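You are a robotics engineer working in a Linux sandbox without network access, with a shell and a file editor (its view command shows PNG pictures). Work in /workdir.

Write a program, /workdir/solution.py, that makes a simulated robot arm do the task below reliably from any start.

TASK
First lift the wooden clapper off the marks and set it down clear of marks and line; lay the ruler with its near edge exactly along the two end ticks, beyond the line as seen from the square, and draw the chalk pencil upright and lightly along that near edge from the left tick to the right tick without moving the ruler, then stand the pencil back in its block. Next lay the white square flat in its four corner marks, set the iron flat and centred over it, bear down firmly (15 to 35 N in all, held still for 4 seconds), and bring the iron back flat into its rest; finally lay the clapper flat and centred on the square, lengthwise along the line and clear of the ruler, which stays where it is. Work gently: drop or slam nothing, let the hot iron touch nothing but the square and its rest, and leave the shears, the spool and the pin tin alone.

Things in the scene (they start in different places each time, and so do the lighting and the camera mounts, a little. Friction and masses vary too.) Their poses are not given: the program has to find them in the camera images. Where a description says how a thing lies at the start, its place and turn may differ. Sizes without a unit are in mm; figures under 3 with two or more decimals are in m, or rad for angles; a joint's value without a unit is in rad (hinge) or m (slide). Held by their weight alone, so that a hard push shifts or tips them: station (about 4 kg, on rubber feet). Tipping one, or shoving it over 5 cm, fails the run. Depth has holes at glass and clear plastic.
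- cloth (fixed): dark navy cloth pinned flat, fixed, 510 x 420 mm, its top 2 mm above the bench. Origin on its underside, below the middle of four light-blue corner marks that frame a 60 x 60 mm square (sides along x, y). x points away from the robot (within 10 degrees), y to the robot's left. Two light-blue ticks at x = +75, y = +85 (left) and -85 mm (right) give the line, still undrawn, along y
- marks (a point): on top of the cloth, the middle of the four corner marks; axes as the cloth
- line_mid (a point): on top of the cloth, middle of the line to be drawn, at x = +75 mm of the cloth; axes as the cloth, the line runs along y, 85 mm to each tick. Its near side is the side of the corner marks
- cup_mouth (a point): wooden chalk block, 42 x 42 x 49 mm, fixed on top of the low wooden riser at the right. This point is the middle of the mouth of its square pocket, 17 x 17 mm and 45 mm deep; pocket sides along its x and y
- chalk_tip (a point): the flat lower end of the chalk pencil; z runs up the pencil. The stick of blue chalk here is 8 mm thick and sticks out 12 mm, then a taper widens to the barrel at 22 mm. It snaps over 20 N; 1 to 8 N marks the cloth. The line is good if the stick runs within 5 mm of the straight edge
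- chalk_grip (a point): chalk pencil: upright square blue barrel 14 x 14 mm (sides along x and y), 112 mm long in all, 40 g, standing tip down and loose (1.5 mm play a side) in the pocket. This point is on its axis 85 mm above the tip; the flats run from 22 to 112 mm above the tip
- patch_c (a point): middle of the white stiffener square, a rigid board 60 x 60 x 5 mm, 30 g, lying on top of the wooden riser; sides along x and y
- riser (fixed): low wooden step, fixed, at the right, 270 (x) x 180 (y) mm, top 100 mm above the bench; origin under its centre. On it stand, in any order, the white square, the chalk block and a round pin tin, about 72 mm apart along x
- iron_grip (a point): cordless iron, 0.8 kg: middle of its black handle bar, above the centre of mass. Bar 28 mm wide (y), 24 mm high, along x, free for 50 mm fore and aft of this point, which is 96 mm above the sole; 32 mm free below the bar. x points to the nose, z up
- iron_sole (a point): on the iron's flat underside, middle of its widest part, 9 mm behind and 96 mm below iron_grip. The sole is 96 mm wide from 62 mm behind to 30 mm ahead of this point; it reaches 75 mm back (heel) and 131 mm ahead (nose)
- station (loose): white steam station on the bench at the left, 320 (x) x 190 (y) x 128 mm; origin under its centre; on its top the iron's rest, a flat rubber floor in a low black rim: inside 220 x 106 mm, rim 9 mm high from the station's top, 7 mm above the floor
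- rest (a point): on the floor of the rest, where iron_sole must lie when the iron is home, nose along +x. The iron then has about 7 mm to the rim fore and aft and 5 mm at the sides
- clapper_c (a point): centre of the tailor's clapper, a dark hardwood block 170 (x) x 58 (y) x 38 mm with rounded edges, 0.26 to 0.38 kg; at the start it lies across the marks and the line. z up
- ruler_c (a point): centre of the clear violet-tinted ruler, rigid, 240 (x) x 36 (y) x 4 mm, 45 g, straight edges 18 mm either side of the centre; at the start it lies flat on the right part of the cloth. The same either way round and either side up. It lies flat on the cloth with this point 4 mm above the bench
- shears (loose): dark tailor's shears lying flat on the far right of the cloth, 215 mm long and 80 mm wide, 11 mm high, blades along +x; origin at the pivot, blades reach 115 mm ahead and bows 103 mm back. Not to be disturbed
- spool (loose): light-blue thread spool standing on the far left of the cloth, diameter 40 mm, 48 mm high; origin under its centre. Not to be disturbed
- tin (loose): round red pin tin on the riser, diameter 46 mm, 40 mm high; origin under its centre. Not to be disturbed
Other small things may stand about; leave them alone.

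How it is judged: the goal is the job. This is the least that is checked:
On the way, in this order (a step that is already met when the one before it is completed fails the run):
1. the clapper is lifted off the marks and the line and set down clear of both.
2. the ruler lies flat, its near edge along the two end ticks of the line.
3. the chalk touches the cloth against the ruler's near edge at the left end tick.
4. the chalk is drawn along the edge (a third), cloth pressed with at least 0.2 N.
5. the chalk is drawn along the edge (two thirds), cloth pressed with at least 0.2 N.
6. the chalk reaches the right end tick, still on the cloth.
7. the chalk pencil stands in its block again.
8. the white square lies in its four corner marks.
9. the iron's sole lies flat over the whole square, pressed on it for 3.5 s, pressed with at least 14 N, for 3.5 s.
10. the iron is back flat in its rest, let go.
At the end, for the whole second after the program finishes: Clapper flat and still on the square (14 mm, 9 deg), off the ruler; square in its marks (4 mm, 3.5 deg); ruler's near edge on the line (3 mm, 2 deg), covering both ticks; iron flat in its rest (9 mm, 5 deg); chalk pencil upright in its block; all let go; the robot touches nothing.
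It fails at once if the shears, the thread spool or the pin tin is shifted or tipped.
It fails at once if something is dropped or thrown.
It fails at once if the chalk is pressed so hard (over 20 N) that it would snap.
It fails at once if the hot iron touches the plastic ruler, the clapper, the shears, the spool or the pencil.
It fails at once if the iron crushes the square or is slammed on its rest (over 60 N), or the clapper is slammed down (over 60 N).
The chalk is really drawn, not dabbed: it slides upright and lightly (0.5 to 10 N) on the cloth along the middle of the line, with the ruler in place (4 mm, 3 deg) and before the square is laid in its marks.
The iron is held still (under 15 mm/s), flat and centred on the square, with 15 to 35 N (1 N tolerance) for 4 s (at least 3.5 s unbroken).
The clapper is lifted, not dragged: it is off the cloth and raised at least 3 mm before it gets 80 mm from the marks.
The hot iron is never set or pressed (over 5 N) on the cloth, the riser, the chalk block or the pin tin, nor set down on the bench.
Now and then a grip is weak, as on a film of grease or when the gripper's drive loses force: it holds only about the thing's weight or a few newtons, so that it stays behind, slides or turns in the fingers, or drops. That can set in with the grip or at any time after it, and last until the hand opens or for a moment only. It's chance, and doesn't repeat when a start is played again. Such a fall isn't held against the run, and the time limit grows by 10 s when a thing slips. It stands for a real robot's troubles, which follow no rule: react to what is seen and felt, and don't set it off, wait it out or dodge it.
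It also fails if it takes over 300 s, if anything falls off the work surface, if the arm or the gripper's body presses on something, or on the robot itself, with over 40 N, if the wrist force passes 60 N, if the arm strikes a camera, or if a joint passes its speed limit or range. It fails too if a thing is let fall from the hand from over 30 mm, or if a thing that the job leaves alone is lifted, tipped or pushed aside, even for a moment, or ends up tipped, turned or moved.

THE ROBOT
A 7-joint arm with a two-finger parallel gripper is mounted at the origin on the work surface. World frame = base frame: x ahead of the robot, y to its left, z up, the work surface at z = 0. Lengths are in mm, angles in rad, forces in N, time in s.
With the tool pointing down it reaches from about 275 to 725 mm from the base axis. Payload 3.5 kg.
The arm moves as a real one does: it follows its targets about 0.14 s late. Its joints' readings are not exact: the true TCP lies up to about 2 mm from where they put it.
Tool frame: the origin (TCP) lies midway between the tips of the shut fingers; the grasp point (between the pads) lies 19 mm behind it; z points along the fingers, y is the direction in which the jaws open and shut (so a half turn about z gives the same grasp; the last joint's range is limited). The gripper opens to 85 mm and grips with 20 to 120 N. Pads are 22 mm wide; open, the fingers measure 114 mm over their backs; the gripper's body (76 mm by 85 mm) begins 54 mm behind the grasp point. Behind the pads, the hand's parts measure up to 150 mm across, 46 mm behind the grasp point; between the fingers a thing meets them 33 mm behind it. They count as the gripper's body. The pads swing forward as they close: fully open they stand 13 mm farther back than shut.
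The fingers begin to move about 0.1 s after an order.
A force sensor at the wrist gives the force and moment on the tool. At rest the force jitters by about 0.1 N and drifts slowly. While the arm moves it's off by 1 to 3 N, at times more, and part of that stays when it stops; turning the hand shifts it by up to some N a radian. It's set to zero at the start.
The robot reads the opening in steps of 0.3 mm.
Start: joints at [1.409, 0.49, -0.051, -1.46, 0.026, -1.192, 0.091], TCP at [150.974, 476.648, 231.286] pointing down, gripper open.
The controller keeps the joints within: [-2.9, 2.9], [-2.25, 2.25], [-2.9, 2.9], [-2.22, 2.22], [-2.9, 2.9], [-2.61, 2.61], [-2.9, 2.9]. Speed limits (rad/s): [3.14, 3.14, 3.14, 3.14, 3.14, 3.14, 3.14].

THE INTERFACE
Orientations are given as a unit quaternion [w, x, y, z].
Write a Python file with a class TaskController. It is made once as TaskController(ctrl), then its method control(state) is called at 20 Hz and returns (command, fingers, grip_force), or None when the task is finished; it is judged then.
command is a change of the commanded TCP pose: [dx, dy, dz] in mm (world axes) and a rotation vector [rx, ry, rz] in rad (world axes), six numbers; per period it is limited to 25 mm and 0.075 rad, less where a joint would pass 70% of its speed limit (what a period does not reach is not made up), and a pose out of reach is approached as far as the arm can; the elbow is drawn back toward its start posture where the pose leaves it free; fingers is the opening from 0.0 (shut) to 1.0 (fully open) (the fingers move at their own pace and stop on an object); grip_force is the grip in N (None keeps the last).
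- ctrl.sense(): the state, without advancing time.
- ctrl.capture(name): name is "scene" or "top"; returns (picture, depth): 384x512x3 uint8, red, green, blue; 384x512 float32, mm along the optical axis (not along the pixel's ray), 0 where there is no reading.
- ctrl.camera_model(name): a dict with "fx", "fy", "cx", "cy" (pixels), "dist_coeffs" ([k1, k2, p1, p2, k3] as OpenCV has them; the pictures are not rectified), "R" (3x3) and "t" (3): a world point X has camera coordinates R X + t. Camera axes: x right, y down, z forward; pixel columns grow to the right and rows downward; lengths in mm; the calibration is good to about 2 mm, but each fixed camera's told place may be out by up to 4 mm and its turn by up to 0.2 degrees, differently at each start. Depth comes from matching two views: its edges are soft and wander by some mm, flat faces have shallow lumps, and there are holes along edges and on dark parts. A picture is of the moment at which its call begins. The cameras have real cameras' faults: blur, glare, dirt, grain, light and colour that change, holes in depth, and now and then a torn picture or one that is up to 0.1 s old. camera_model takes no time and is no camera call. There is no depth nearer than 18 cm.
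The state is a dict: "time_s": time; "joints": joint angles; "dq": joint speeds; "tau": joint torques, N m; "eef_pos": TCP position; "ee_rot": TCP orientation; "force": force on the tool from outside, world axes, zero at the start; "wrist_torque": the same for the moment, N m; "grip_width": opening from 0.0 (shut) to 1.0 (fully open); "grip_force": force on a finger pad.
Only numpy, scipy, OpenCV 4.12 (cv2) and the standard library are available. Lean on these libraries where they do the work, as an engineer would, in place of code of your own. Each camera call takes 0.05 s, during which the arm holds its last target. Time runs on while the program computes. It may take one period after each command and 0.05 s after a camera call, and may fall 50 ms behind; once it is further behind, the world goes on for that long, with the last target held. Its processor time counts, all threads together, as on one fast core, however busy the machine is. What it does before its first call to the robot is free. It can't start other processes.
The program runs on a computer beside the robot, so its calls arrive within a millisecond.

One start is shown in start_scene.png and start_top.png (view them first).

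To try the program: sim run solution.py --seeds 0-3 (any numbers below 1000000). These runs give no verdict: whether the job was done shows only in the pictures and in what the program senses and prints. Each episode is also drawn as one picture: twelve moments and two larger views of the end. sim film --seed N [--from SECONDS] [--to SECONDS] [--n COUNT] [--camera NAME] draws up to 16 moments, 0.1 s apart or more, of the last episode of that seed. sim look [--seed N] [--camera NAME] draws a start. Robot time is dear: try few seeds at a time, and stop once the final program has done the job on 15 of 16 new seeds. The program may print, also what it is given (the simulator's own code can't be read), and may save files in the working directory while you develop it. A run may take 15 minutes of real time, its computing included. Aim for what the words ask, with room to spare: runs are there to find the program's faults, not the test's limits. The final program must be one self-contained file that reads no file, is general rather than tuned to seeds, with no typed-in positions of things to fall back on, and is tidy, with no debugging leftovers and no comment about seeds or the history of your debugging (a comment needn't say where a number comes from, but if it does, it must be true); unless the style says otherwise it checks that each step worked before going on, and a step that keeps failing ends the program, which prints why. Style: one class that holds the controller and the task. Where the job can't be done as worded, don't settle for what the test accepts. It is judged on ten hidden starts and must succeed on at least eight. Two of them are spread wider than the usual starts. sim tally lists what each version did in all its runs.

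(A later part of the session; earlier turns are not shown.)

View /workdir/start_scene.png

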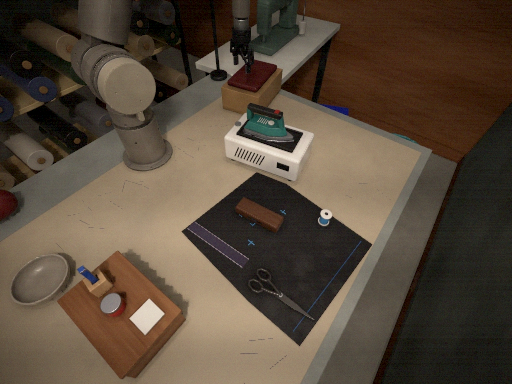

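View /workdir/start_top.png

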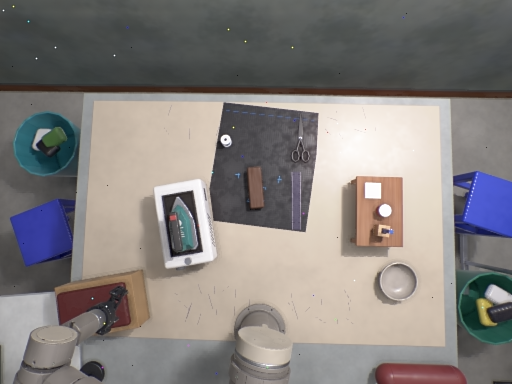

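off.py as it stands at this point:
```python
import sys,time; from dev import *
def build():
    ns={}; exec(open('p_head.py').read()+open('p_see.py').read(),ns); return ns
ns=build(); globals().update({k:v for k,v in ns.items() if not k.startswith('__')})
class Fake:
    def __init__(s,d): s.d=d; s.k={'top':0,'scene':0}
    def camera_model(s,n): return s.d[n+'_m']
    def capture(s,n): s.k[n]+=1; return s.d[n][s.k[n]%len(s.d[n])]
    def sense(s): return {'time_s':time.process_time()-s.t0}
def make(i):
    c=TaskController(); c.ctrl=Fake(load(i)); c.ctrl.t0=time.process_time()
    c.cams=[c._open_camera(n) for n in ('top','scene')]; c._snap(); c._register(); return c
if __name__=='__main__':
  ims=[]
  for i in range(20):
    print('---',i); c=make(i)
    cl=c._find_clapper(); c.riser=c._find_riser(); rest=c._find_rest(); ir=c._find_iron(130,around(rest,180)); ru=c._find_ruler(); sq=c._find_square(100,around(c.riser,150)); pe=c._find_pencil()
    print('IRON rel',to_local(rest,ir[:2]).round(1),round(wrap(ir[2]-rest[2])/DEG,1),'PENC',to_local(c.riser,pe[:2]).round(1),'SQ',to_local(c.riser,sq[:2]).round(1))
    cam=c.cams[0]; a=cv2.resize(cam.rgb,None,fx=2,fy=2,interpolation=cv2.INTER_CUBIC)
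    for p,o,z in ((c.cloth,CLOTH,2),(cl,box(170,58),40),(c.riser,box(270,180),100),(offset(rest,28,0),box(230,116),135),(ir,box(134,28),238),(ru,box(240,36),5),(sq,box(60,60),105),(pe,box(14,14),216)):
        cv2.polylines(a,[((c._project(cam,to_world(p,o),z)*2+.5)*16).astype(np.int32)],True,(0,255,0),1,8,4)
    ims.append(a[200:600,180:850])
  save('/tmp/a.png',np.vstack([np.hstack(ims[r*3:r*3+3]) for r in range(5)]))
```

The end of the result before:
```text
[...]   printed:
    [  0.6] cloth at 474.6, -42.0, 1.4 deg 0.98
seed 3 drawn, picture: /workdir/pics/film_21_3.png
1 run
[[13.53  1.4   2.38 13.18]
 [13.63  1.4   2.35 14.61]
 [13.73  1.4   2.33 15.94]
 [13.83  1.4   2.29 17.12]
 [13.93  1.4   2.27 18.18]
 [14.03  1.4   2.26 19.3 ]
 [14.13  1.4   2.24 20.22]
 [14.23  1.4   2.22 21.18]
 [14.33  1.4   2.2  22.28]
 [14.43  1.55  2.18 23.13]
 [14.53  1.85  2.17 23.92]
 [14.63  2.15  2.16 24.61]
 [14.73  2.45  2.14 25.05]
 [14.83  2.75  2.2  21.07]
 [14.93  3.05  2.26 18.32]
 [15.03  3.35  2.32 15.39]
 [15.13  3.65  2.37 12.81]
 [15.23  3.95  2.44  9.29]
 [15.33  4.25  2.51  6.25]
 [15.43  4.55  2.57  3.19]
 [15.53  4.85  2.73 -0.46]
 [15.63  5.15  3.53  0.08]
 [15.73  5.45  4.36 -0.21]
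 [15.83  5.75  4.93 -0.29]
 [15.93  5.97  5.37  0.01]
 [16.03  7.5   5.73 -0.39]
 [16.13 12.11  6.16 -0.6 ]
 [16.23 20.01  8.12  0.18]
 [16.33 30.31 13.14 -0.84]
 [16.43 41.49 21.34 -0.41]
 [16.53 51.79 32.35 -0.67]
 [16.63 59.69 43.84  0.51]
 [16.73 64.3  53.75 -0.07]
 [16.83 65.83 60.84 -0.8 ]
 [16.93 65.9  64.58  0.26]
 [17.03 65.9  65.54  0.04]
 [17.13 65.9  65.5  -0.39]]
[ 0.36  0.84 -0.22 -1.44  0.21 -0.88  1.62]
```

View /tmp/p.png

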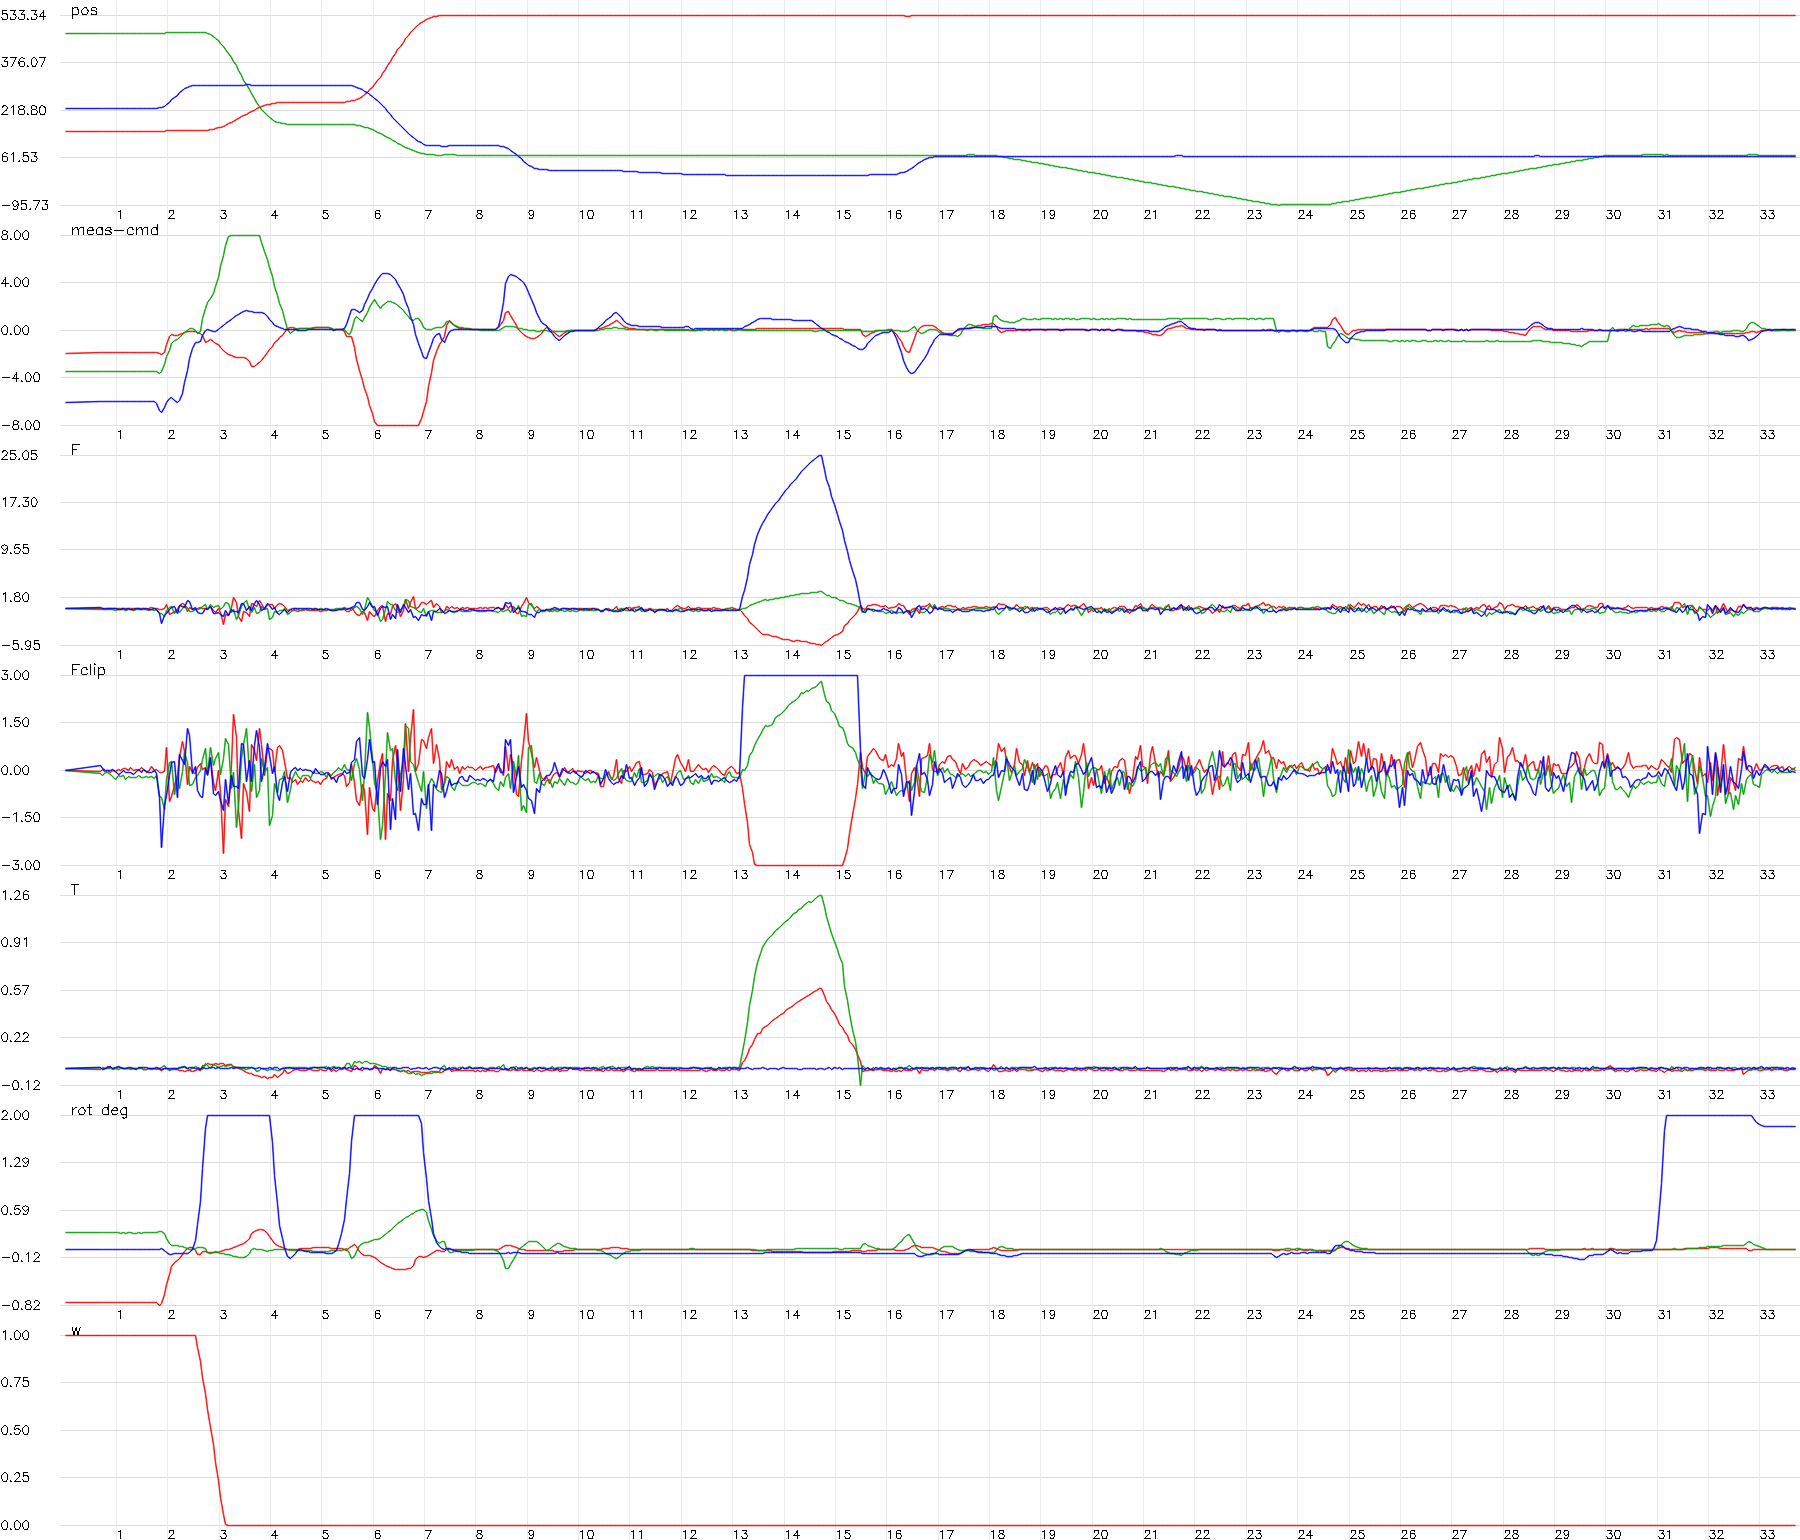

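```bash
cd /workdir; cat > p_init.py <<'E'
    def __init__(self, ctrl):
        self.ctrl = ctrl
        self.state = ctrl.sense()
        self.cams = [self._open_camera(name) for name in ("top", "scene")]
        self.bias = np.zeros(2)        # where the cameras see a point less where the arm feels it
        self.bias_cov = 4.0 * np.eye(2)
        self._take_reading_as_target()
        self.opening, self.squeeze = MAX_OPENING, 40.0
        self.held = None
        self.look_side = 1
        self.forces = deque(maxlen=6)
        self.task = self._job()

    def control(self, state):
        self.state = state
        self.forces.append(np.asarray(state["force"]))
        try:
            next(self.task)
        except StopIteration:
            return None
        turn = self._attitude(self.target[3], self.target[4])
        command = np.r_[self.target[:3] - self.sent_position,
                        (turn * self.sent_attitude.inv()).as_rotvec()]
        self.sent_position, self.sent_attitude = self.target[:3].copy(), turn
        return command, self.opening / MAX_OPENING, self.squeeze

E
cat > p_move.py <<'E'
    # ------------------------------------------------------------------ motion

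    @staticmethod
    def _attitude(yaw, pitch):
        """Tool pointing down, pitched about the jaw axis, its x axis at the given yaw."""
        return Rotation.from_euler("xyz", [np.pi, pitch, yaw])

    def _take_reading_as_target(self):
        """With the arm at rest, reset the record of the commanded pose (x, y, z, yaw, pitch)."""
        self.state = self.ctrl.sense()
        self.sent_position = np.array(self.state["eef_pos"], float)
        self.sent_attitude = Rotation.from_quat(np.roll(self.state["ee_rot"], -1))
        self.target = np.r_[self.sent_position, self.sent_attitude.as_euler("xyz")[2], 0.0]

    @property
    def _z(self):
        return self.state["eef_pos"][2]

    @property
    def _width(self):
        return self.state["grip_width"] * MAX_OPENING

    @property
    def _hand(self):
        """The hand's commanded pose in the cameras' frame."""
        return np.r_[self.target[:2] + self.bias, self.target[3]]

    def _force(self, samples=1):
        return np.mean(list(self.forces)[-samples:], axis=0)

    def _tick(self):
        """Let one period pass, watching the wrist force and the grip."""
        yield
        if np.linalg.norm(self._force()) > 40:
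            self.target[:3] = self.state["eef_pos"] + self._force() / 20
            raise Slip("the hand ran into something")
        if self.held and self._width < self.held.width - 4:
            raise Slip(f"the {self.held.name} left the fingers")

    def _wait(self, seconds):
        for _ in range(round(seconds / DT)):
            yield from self._tick()

    def _settle(self, tolerance=0.4):
        for _ in range(30):
            yield from self._tick()
            if (np.linalg.norm(self.state["eef_pos"] - self.target[:3]) < tolerance
                    and np.abs(self.state["dq"]).max() < 0.03):
                return

    def _move(self, pose=None, z=None, speed=190.0, pitch=None, arc=False, guard=None):
        """A smooth move, straight or in an arc about the base; ends early above a guard force."""
        start, goal = self.target.copy(), self.target.copy()
        if pose is not None:
            goal[:2], goal[3] = pose[:2] - self.bias, pose[2]
        goal[2] = goal[2] if z is None else z
        goal[4] = goal[4] if pitch is None else pitch
        distance, turn = np.linalg.norm((goal - start)[:3]), np.linalg.norm((goal - start)[3:])
        duration = max(distance / speed, np.sqrt(distance / speed) * 0.9, turn / 0.7, 0.3)
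        ends = [complex(*end[:2]) for end in (start, goal)]
        unloaded = self._force(4)[2]
        for u in np.linspace(0, 1, int(duration / DT) + 2)[1:]:
            u = u ** 3 * (10 - 15 * u + 6 * u * u)
            self.target = start + u * (goal - start)
            if arc:
                place = ends[0] * (ends[1] / ends[0]) ** u
                self.target[:2] = place.real, place.imag
            yield from self._tick()
            if guard and self._force()[2] - unloaded > guard:
                self.target[2] = self._z + 2
                raise Slip("something was in the way on the way down")

    def _fly(self, pose):
        """Go to above a place at a height that clears everything on the bench."""
        if self.target[2] < TRAVEL_Z - 20:
            yield from self._move(z=TRAVEL_Z)
        yield from self._move(pose, TRAVEL_Z, arc=True)

    def _touch_down(self, lowest, threshold=2.5, speed=6.0):
        """Creep down until the force rises; returns the height, or None if nothing was met."""
        yield from self._settle()
        yield from self._wait(0.2)
        self.unloaded = self._force(4)
        while self._force()[2] - self.unloaded[2] < threshold:
            if self.target[2] < lowest:
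                return None
            self.target[2] -= speed * DT
            yield from self._tick()
        self.target[2] = self._z
        return self._z

    def _bear(self, wanted):
        """One period of force control along z; returns the force felt."""
        now, before = (self.forces[k][2] - self.unloaded[2] for k in (-1, -2))
        self.target[2] += np.clip(0.010 * (now - wanted) + 0.035 * (now - before), -0.25, 0.6)
        yield from self._tick()
        return self._force()[2] - self.unloaded[2]

    def _look(self):
        """Withdraw to where the arm hides nothing, and take fresh pictures."""
        bearing = 0.6 * self.look_side
        yaw = np.clip(self.target[3], bearing - 2.0, bearing + 2.0)
        yield from self._fly(np.r_[rot(bearing) @ (305, 0), yaw])
        yield from self._wait(0.3)
        self._snap()
        self._take_reading_as_target()

    def _learn_bias(self, seen, hand):
        """The jaws centre what they lay down, so seeing it there measures the bias across them."""
        across = rot(hand[2])[:, 1]
        surprise = across @ (seen[:2] - hand[:2])
        if abs(surprise) < 7:
            gain = self.bias_cov @ across / (across @ self.bias_cov @ across + 0.2)
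            self.bias = self.bias + gain * surprise
            self.bias_cov = self.bias_cov - np.outer(gain, across @ self.bias_cov) + 0.2 * np.eye(2)

    # ------------------------------------------------------------------ gripping

    @staticmethod
    def _tip_setback(opening):
        """How far the fingertips stand behind the TCP: they swing on links about 57 mm long."""
        return 57 * (np.cos(0.1) - np.cos(np.arcsin(opening / 114 - np.sin(0.1))))

    @staticmethod
    def _facing(pose, wanted, period=np.pi):
        """The same grasp, with its yaw as near to the wanted one as symmetry allows."""
        return np.r_[pose[:2], wanted + wrap(pose[2] - wanted, period)]

    def _close_on(self, name, width, squeeze, yielding=False):
        """Shut the fingers; a yielding hand follows a thing that cannot come to it."""
        self.squeeze, free = squeeze, self._force(4)
        across = rot(self.target[3])[:, 1]
        gripped = 0
        for _ in range(60):
            self.opening = max(self.opening - 2.0, 0) if self.opening > width - 4 else 0
            yield from self._tick()
            if yielding:
                push = across @ (self._force() - free)[:2]
                self.target[:2] += across * np.clip(0.03 * push, -0.5, 0.5)
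            gripped += self.opening == 0
            if gripped > (16 if yielding else 6):
                break
        if abs(self._width - width) > 3:
            raise Slip(f"the fingers shut to {self._width:.1f} mm on the {name}")
        self.held = SimpleNamespace(name=name, width=self._width, free=free[2])

    def _release(self, extra=14.0):
        self.held = None
        wide = min(self._width + extra, MAX_OPENING)
        self.opening = self._width
        while self.opening < wide:
            self.opening = min(self.opening + 2.0, wide)
            yield from self._tick()
        yield from self._wait(0.25)

    def _pick_thin(self, name, pose, width, floor):
        """Pinch a thin flat thing, having felt for the surface beside it with the fingertips."""
        self.opening = width + 16
        touching = floor - self._tip_setback(self.opening)
        yield from self._fly(pose)
        yield from self._move(z=touching + 10, guard=12)
        yield from self._move(z=touching + 3.5, guard=6)
        surface = yield from self._touch_down(touching - 5)
        if surface is None or surface > touching + 3:
            raise Slip(f"the fingertips did not find the surface beside the {name}")
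        grip_z = surface + self._tip_setback(self.opening) - self._tip_setback(width) + 0.7
        yield from self._move(z=grip_z)
        yield from self._settle(0.25)
        yield from self._close_on(name, width, 45)
        return grip_z - floor

    def _lift_heavy(self, weight, rise):
        """Lift what is held and check by its weight that it came along."""
        yield from self._move(z=self.target[2] + rise, speed=60)
        yield from self._wait(0.4)
        if self.held.free - self._force(4)[2] < 0.6 * weight:
            raise Slip(f"the {self.held.name} stayed behind")

    def _lay(self, pose, z, threshold=2.5):
        """Set the held thing down where the hand should come to height z, and let go."""
        yield from self._move(pose, speed=120)
        yield from self._move(z=z + 3.5, speed=90, guard=10)
        if (yield from self._touch_down(z - 6, threshold)) is None:
            raise Slip(f"the {self.held.name} met no surface")
        yield from self._wait(0.2)
        self.laid = self._hand
        yield from self._release()
        yield from self._move(z=self.target[2] + 12, speed=80)

E
cat > p_task.py <<'E'
    # ------------------------------------------------------------------ the job

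    def _job(self):
        try:
            yield from self._achieve("survey", self._survey, self._look)
            yield from self._achieve("clearing the marks", self._clapper_parked, self._park_clapper)
            yield from self._achieve("laying the ruler", self._ruler_laid, self._lay_ruler)
            yield from self._achieve("drawing the line", self._line_drawn, self._draw_line)
            yield from self._achieve("laying the square", self._square_laid, self._lay_square)
            yield from self._achieve("pressing", self._square_pressed, self._press_square)
            yield from self._achieve("laying the clapper", self._clapper_laid, self._lay_clapper)
            print("done")
        except Failure as failure:
            print("giving up:", failure)

    def _achieve(self, name, is_done, act, tries=5):
        """Act and look again until the pictures show that the step is done."""
        reason = "the result was not good enough"
        for attempt in range(tries + 1):
            try:
                if is_done():
                    return
                if attempt == tries:
                    break
                yield from act()
            except Slip as slip:
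                reason = slip
                print(f"[{self.state['time_s']:5.1f}] {name}: {slip}")
                yield from self._release(20)
            yield from self._look()
        raise Failure(f"{name} keeps failing: {reason}")

    def _survey(self):
        self._snap()
        self._register()
        self.riser = self._find_riser()
        self.rest = self._find_rest()
        self.laid = None
        self.drawn = self.pressed = False
        return True

    def _floor(self, pose):
        """Height of the surface under a place."""
        if np.all(np.abs(to_local(self.riser, pose[:2])) < (135, 90)):
            return RISER_Z
        place = tuple(to_local(self.cloth, pose[:2]))
        return CLOTH_Z * (cv2.pointPolygonTest(CLOTH.astype(np.float32), place, False) > 0)

    # ---- clapper

    def _clapper_parked(self):
        self.clapper = self._find_clapper()
        corners = to_local(self.cloth, to_world(self.clapper, box(170, 58))).astype(np.float32)
        return all(cv2.pointPolygonTest(corners, place, True) < -128
                   for place in ((0.0, 0.0), (LINE_X, 0.0)))

    def _obstacles(self, region, cell):
        """Plan maps of how high things stand, the clapper apart, and of anything lying about."""
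        top = self.cams[0]
        grid = np.dstack(np.meshgrid(region[0] + cell * np.arange((region[1] - region[0]) // cell),
                                     region[2] + cell * np.arange((region[3] - region[2]) // cell)))
        heights = np.zeros(grid.shape[:2], np.float32)
        cloud = top.points[(top.height > 8) & (top.height < 255) & self._within(top.points, region)]
        col, row = ((cloud[:, :2] - region[::2]) / cell).astype(int).T
        np.maximum.at(heights, (row, col), cloud[:, 2])
        clear = self._rectify(top, top.holes, 20, region, cell) > 0.3
        ruler = np.all(np.abs(to_local(self.ruler, grid)) < (132, 30), axis=2)
        heights[clear & ~ruler] = np.maximum(heights[clear & ~ruler], GLASS_Z)
        heights[np.all(np.abs(to_local(self.clapper, grid)) < (100, 44), axis=2)] = 0
        grey = cv2.GaussianBlur(self._rectify(top, top.grey, 0, region, cell), (0, 0), 0.8)
        spots = np.abs(grey - cv2.medianBlur(grey.astype(np.uint8), 11)) > 0.12 * grey.max()
        return grid, heights, spots | ruler

    def _parking_place(self):
        """A free place for the clapper, away from the work and with room for the hand."""
        region, cell = (60, 760, -560, 560), 5
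        grid, heights, spots = self._obstacles(region, cell)
        local = to_local(self.cloth, grid)
        work = np.linalg.norm(local, axis=2) < 128
        work |= (local[..., 0] > -70) & (np.abs(local[..., 1]) < 150)
        work |= np.all(np.abs(to_local(self.ruler, grid)) < (125, 60), axis=2)
        hem = np.zeros(work.shape, np.uint8)
        corners = (to_world(self.cloth, CLOTH) - region[::2]) / cell
        cv2.polylines(hem, [corners.round().astype(np.int32)], True, 1)

        def room(blocked, outline, yaw):
            distance = cv2.distanceTransform((~blocked).astype(np.uint8), cv2.DIST_L2, 5) * cell
            return cv2.erode(distance, (self._stencil(outline, yaw, cell) == 0).astype(np.uint8))

        reach = np.linalg.norm(grid, axis=2)
        best_score, best = -np.inf, None
        for yaw in np.arange(-90, 90, 15) * DEG + self.cloth[2]:
            body = box(170, 58)
            margin = np.minimum.reduce([room((heights > 0) | spots, body, yaw),
                                        room(heights > 0, box(30, 114), yaw),
                                        room(heights > 45, box(85, 150), yaw),
                                        room(work, body, yaw) + 10])
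            score = (np.minimum(margin, 35) - 0.08 * np.linalg.norm(local, axis=2)
                     - 6.0 * (room(hem > 0, body, yaw) < 5))
            score[(reach < 305) | (reach > 660) | (margin < 15)] = -np.inf
            if score.max() > best_score:
                best_score, best = score.max(), np.r_[grid.reshape(-1, 2)[score.argmax()], yaw]
        if best is None:
            raise Failure("there is no free place to set the clapper down")
        return best

    def _carry_clapper(self, goal, goal_floor):
        grid, heights, _ = self._obstacles((60, 760, -560, 560), 5)
        start = self.clapper
        bearing = np.arctan2(*(start[1::-1] + goal[1::-1]))
        turn = wrap(goal[2] - start[2], np.pi)
        start = self._facing(start, bearing - turn / 2)
        goal = np.r_[goal[:2], start[2] + turn]
        swept = np.any([np.all(np.abs(to_local(pose, grid)) < (100, 55), axis=2)
                        for pose in np.linspace(start, goal, 12)], axis=0)
        floor, grip_height = self._floor(start), 3.0
        self.opening = 82
        yield from self._fly(start)
        yield from self._move(z=floor + 45, guard=12)
        yield from self._move(z=floor + grip_height, speed=60, guard=8)
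        yield from self._settle()
        yield from self._close_on("clapper", 58, 70)
        yield from self._lift_heavy(2.5, max(heights[swept].max(), 8) + 14 - floor)
        yield from self._lay(goal, goal_floor + grip_height, threshold=4.0)

    def _park_clapper(self):
        self.ruler = self._find_ruler()
        place = self._parking_place()
        self._report("parking place", place)
        self.look_side = -1 if place[1] > 40 else 1
        yield from self._carry_clapper(place, self._floor(place))

    def _clapper_laid(self):
        self.clapper = self._find_clapper()
        return self._near(self.clapper, offset(self.cloth, 0, 0, np.pi / 2), (7, 7), 4.5, np.pi)

    def _lay_clapper(self):
        yield from self._carry_clapper(np.r_[self.square[:2], self.cloth[2] + np.pi / 2],
                                       CLOTH_Z + 5)

    @staticmethod
    def _near(pose, goal, slack, degrees, period):
        error, turn = to_local(goal, pose[:2]), wrap(pose[2] - goal[2], period) / DEG
        print(f"        off by {error[0]:.1f}, {error[1]:.1f} mm, {turn:.1f} deg")
        return np.all(np.abs(error) < slack) and abs(turn) < degrees

    # ---- ruler

    def _ruler_goal(self):
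        return offset(self.cloth, LINE_X + 18, 0, -np.pi / 2)

    def _ruler_laid(self):
        self.ruler = self._find_ruler()
        if self.laid is not None and self.laid_thing == "ruler":
            self._learn_bias(self.ruler, self.laid)
            self.laid = None
        return self._near(self.ruler, self._ruler_goal(), (15, 1.2), 0.7, np.pi)

    def _lay_ruler(self):
        goal = self._ruler_goal()
        start = self._facing(self.ruler, goal[2] + np.pi / 3)
        grip_height = yield from self._pick_thin("ruler", start, 36, self._floor(start))
        far = np.linalg.norm(start[:2] - goal[:2]) > 40
        yield from self._move(z=self.target[2] + (16 if far else 5), speed=60)
        if far:
            yield from self._move(np.r_[self.cloth[:2], start[2]], speed=120)
        yield from self._lay(goal, CLOTH_Z + grip_height)
        self.laid_thing = "ruler"

    # ---- chalk

    def _line_drawn(self):
        self.pencil = self._find_pencil()
        return self.drawn

    def _draw_line(self):
        block = offset(self.pencil, 0, 0, -np.pi / 2)
        grip_z = RISER_Z + 4 + 85 - 19
        self.opening = 40
        yield from self._fly(block)
        yield from self._move(z=grip_z + 50)
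        yield from self._move(z=grip_z, speed=60, guard=6)
        yield from self._settle()
        yield from self._close_on("pencil", 14, 60, yielding=True)
        block = self._hand
        yield from self._move(z=grip_z + 50, speed=50)

        ruler = self._facing(self.ruler, self.cloth[2] - np.pi / 2)
        left, right = (to_local(ruler, to_world(self.cloth, (LINE_X, y)))[0]
                       for y in (TICK_Y, -TICK_Y))
        track = -18 - 4 - CHALK_GAP
        yield from self._fly(offset(ruler, left - 1, track - 2))
        on_cloth = grip_z - (RISER_Z + 4 - CLOTH_Z)
        yield from self._move(z=on_cloth + 50)
        yield from self._move(z=on_cloth + 8, speed=40, guard=4)
        yield from self._move(offset(ruler, left - 1, track - 2), on_cloth + 2.5, speed=30, guard=4)
        contact = yield from self._touch_down(on_cloth - 5, threshold=1.5, speed=3)
        if contact is None:
            raise Slip("the chalk did not meet the cloth")
        for _ in range(12):
            yield from self._bear(CHALK_FORCE)
        felt = []
        for goal, speed in ((offset(ruler, left - 1, track), 4), (offset(ruler, right + 2, track), 16)):
            start, end = self.target[:2].copy(), goal[:2] - self.bias
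            count = int(np.linalg.norm(end - start) / speed / DT)
            rate = np.minimum(np.minimum(np.arange(1, count + 11), np.arange(count + 10, 0, -1)), 10)
            for u in np.cumsum(rate) / rate.sum():
                self.target[:2] = start + u * (end - start)
                felt.append((yield from self._bear(CHALK_FORCE)))
        for _ in range(8):
            yield from self._bear(CHALK_FORCE)
        print(f"chalk force {min(felt):.1f} to {max(felt):.1f} N")
        self.drawn = True
        yield from self._move(z=self.target[2] + 10, speed=40)

        yield from self._fly(block)
        yield from self._move(z=grip_z + 50, speed=90, guard=5)
        yield from self._settle()
        yield from self._move(z=grip_z + 3, speed=20, guard=5)
        yield from self._touch_down(grip_z - 4, threshold=1.5, speed=4)
        yield from self._release(24)
        yield from self._move(z=grip_z + 55, speed=80)

    # ---- square

    def _square_laid(self):
        if self.laid is not None and self.laid_thing == "square":
            self.square = self._find_square(CLOTH_Z, around(self.cloth, 100))
            self._learn_bias(self.square, self.laid)
            self.laid = None
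        else:
            self.square = self._find_square(RISER_Z, around(self.riser, 150))
        return self._near(self.square, self.cloth, (1.8, 1.8), 1.8, np.pi / 2)

    def _lay_square(self):
        floor = self._floor(self.square)
        start = self._facing(self.square, self.riser[2], np.pi / 2)
        grip_height = yield from self._pick_thin("square", start, 60, floor)
        goal = self._facing(self.cloth, start[2], np.pi / 2)
        if floor == RISER_Z:
            yield from self._move(z=self.target[2] + 55, speed=90)
            way_out = to_world(self.riser, (to_local(self.riser, start[:2])[0], 100))
            yield from self._move(np.r_[way_out, start[2]], speed=140)
        else:
            yield from self._move(z=self.target[2] + 10, speed=60)
        yield from self._lay(goal, CLOTH_Z + grip_height)
        self.laid_thing = "square"

    # ---- iron

    def _square_pressed(self):
        self.iron = self._find_iron(REST_Z, around(self.rest, 200))
        self._near(self.iron, offset(self.rest, 9, 0), (8, 8), 4, 2 * np.pi)
        self._near(self._find_square(CLOTH_Z, around(self.cloth, 100)), self.cloth, (1.8, 1.8), 1.8, np.pi / 2)
        self._near(self._find_ruler(), self._ruler_goal(), (15, 1.2), 0.7, np.pi)
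        return self.pressed

    def _press_square(self):
        home = offset(self.rest, 9, 0)
        grip_z = REST_Z + 96 - 19
        self.opening = 60
        yield from self._fly(home)
        yield from self._move(z=grip_z, speed=70, guard=8)
        yield from self._settle()
        yield from self._close_on("iron", 28, 100, yielding=True)
        home = self._hand
        yield from self._lift_heavy(7.8, 25)
        over = offset(np.r_[self.square[:2], self.cloth[2] - np.pi / 2], 9, 0)
        on_square = grip_z - REST_Z + CLOTH_Z + 5
        yield from self._move(over, speed=150)
        yield from self._move(z=on_square + 4, speed=90, guard=10)
        contact = yield from self._touch_down(on_square - 6, threshold=4)
        steady = 0
        while steady < 4.6:
            felt = yield from self._bear(IRON_FORCE)
            steady = steady + DT if abs(felt - IRON_FORCE) < 5 else 0
        self.pressed = True
        yield from self._move(z=on_square + 8, speed=20)
        yield from self._move(z=grip_z + 25, speed=100)
        yield from self._lay(home, grip_z, threshold=6)
        self.laid_thing = "iron"
E
python3 - <<'E'
s=open('/workdir/p_head.py').read()
s=s.replace("BENCH = ","""MAX_OPENING = 85.0
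TRAVEL_Z = 275.0                       # fingertip height that clears the iron and the pencil
GLASS_Z = 90.0                         # height assumed for a clear thing, which has no depth
CHALK_FORCE, CHALK_GAP = 4.5, 1.0      # gap: between the stick and the ruler's edge
IRON_FORCE = 25.0                      # on the square, the iron's weight included
BENCH = """)
open('/workdir/p_head.py','w').write(s)
E
sed -i 's/        self.laid = None\n        self.drawn/XX/; s/^        self.drawn = self.pressed = False/        self.drawn = self.pressed = False\n        self.laid_thing = None/' p_task.py
cat > p_log.py <<'E'


_Base = TaskController
class TaskController(_Base):
    def __init__(self, ctrl):
        self.log=[]; self.snaps=[]
        super().__init__(ctrl)
        self.tag=int(abs(ctrl.camera_model('top')['t'][0]*1e3))
    def _snap(self,*a,**k):
        super()._snap(*a,**k)
        self.snaps.append((self.state['time_s'],[(c.rgb.astype(np.float16),c.depth.astype(np.float32),c.holes.astype(np.float16)) for c in self.cams]))
    def control(self, st):
        import pickle, traceback
        try: r=super().control(st)
        except Exception:
            print(traceback.format_exc()); r=None
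        self.log.append(np.r_[st['time_s'],self.target,st['eef_pos'],st['force'],st['wrist_torque'],st['grip_width']*85,st['grip_force'],self.opening,st['joints']])
        if r is None:
            pickle.dump(dict(log=np.array(self.log),snaps=self.snaps,cams=[(c.R,c.centre,c.depth_scale) for c in self.cams],models=[self.ctrl.camera_model(c.name) for c in self.cams],vars={k:v for k,v in vars(self).items() if isinstance(v,np.ndarray)}),open(f'data/run_{self.tag}.pkl','wb')); print('LOG',self.tag,'bias',self.bias.round(2))
        return r
E
cat > mk.sh <<'E'
cat p_head.py p_init.py p_see.py p_move.py p_task.py > solution.py; cat solution.py p_log.py > logged.py
E
sh mk.sh
sed -i "s/open('p_head.py').read()+open('p_see.py').read()/open('solution.py').read()/; s/c=TaskController();/c=TaskController.__new__(TaskController);/" off.py
cat > /tmp/a.py <<'E'
import sys; sys.path.insert(0,'/workdir')
from off import *
TaskController._report=lambda *a:None
ims=[]
for i in range(20):
    c=make(i); c.clapper=c._find_clapper(); c.ruler=c._find_ruler(); c.riser=c._find_riser(); t=time.time(); p=c._parking_place(); t=time.time()-t
    print(i,p[:2],round(p[2]/DEG),to_local(c.cloth,p[:2]).round(),round(t,2),'ruler-riser',(to_local(c.riser,c.ruler[:2])-(0,90)).round(),'ruler',to_local(c.cloth,c.ruler[:2]).round())
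    g,h,sp=c._obstacles((60,760,-560,560),5)
    a=c._rectify(c.cams[0],c.cams[0].rgb,0,(60,760,-560,560),5); a[sp]=(255,255,0); a[h>0]=(255,0,0); a=cv2.resize(a,None,fx=2,fy=2)
    cv2.polylines(a,[((to_world(p,box(170,58))-(60,-560))/2.5).astype(np.int32)],True,(0,0,255),2); ims.append(np.transpose(a,(1,0,2))[::-1,::-1])
save('/tmp/a.png',np.vstack([np.hstack(ims[r*4:r*4+4]) for r in range(5)]))
E
python3 /tmp/a.py
```

View /tmp/a.png

```text
0 [475. 100.] -8 [ 18. 229.] 0.07 ruler-riser [-76. 101.] ruler [  -9. -167.]
1 [375. -45.] -82 [-178.    7.] 0.06 ruler-riser [32. 81.] ruler [   9. -164.]
2 [370. -20.] -97 [-181.   -2.] 0.06 ruler-riser [ 7. 78.] ruler [  -1. -160.]
3 [ 275. -135.] -89 [-202.  -88.] 0.06 ruler-riser [ 50. 159.] ruler [  -9. -150.]
4 [475. 175.] -7 [  2. 200.] 0.06 ruler-riser [-62. 134.] ruler [   8. -151.]
5 [325. -40.] -94 [-184.  -22.] 0.06 ruler-riser [55. 70.] ruler [   4. -164.]
6 [355. -20.] -92 [-193. -133.] 0.06 ruler-riser [110. 263.] ruler [   6. -167.]
7 [305. -45.] -95 [-202. -144.] 0.06 ruler-riser [ 62. 119.] ruler [  -4. -167.]
8 [310. -40.] -85 [-191. -122.] 0.06 ruler-riser [ 92. 279.] ruler [  12. -167.]
9 [385.  10.] -85 [-180.   -4.] 0.06 ruler-riser [115. 143.] ruler [  -3. -154.]
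10 [395. -10.] -96 [-181.    3.] 0.06 ruler-riser [ 13. 125.] ruler [  -4. -153.]
11 [ 260. -160.] -98 [-180. -101.] 0.06 ruler-riser [-64. 116.] ruler [  14. -166.]
12 [380. 215.] -96 [-192.  116.] 0.06 ruler-riser [ 75. 276.] ruler [   7. -151.]
13 [ 255. -170.] -94 [-200. -167.] 0.06 ruler-riser [ 35. 108.] ruler [  -4. -154.]
14 [ 245. -185.] -84 [-192.  -57.] 0.06 ruler-riser [ -0. 106.] ruler [   3. -152.]
15 [300. -55.] -98 [-197.  -76.] 0.06 ruler-riser [ 42. 166.] ruler [  -2. -152.]
16 [350. -30.] -93 [-193. -110.] 0.06 ruler-riser [-7. 99.] ruler [  14. -164.]
17 [405. -20.] -92 [-175.   34.] 0.06 ruler-riser [147. 158.] ruler [  -6. -160.]
18 [465. 220.] -7 [ -2. 233.] 0.06 ruler-riser [-38. 114.] ruler [  -6. -157.]
19 [515. 245.] -7 [ 27. 205.] 0.06 ruler-riser [ 30. 157.] ruler [  -8. -168.]
```

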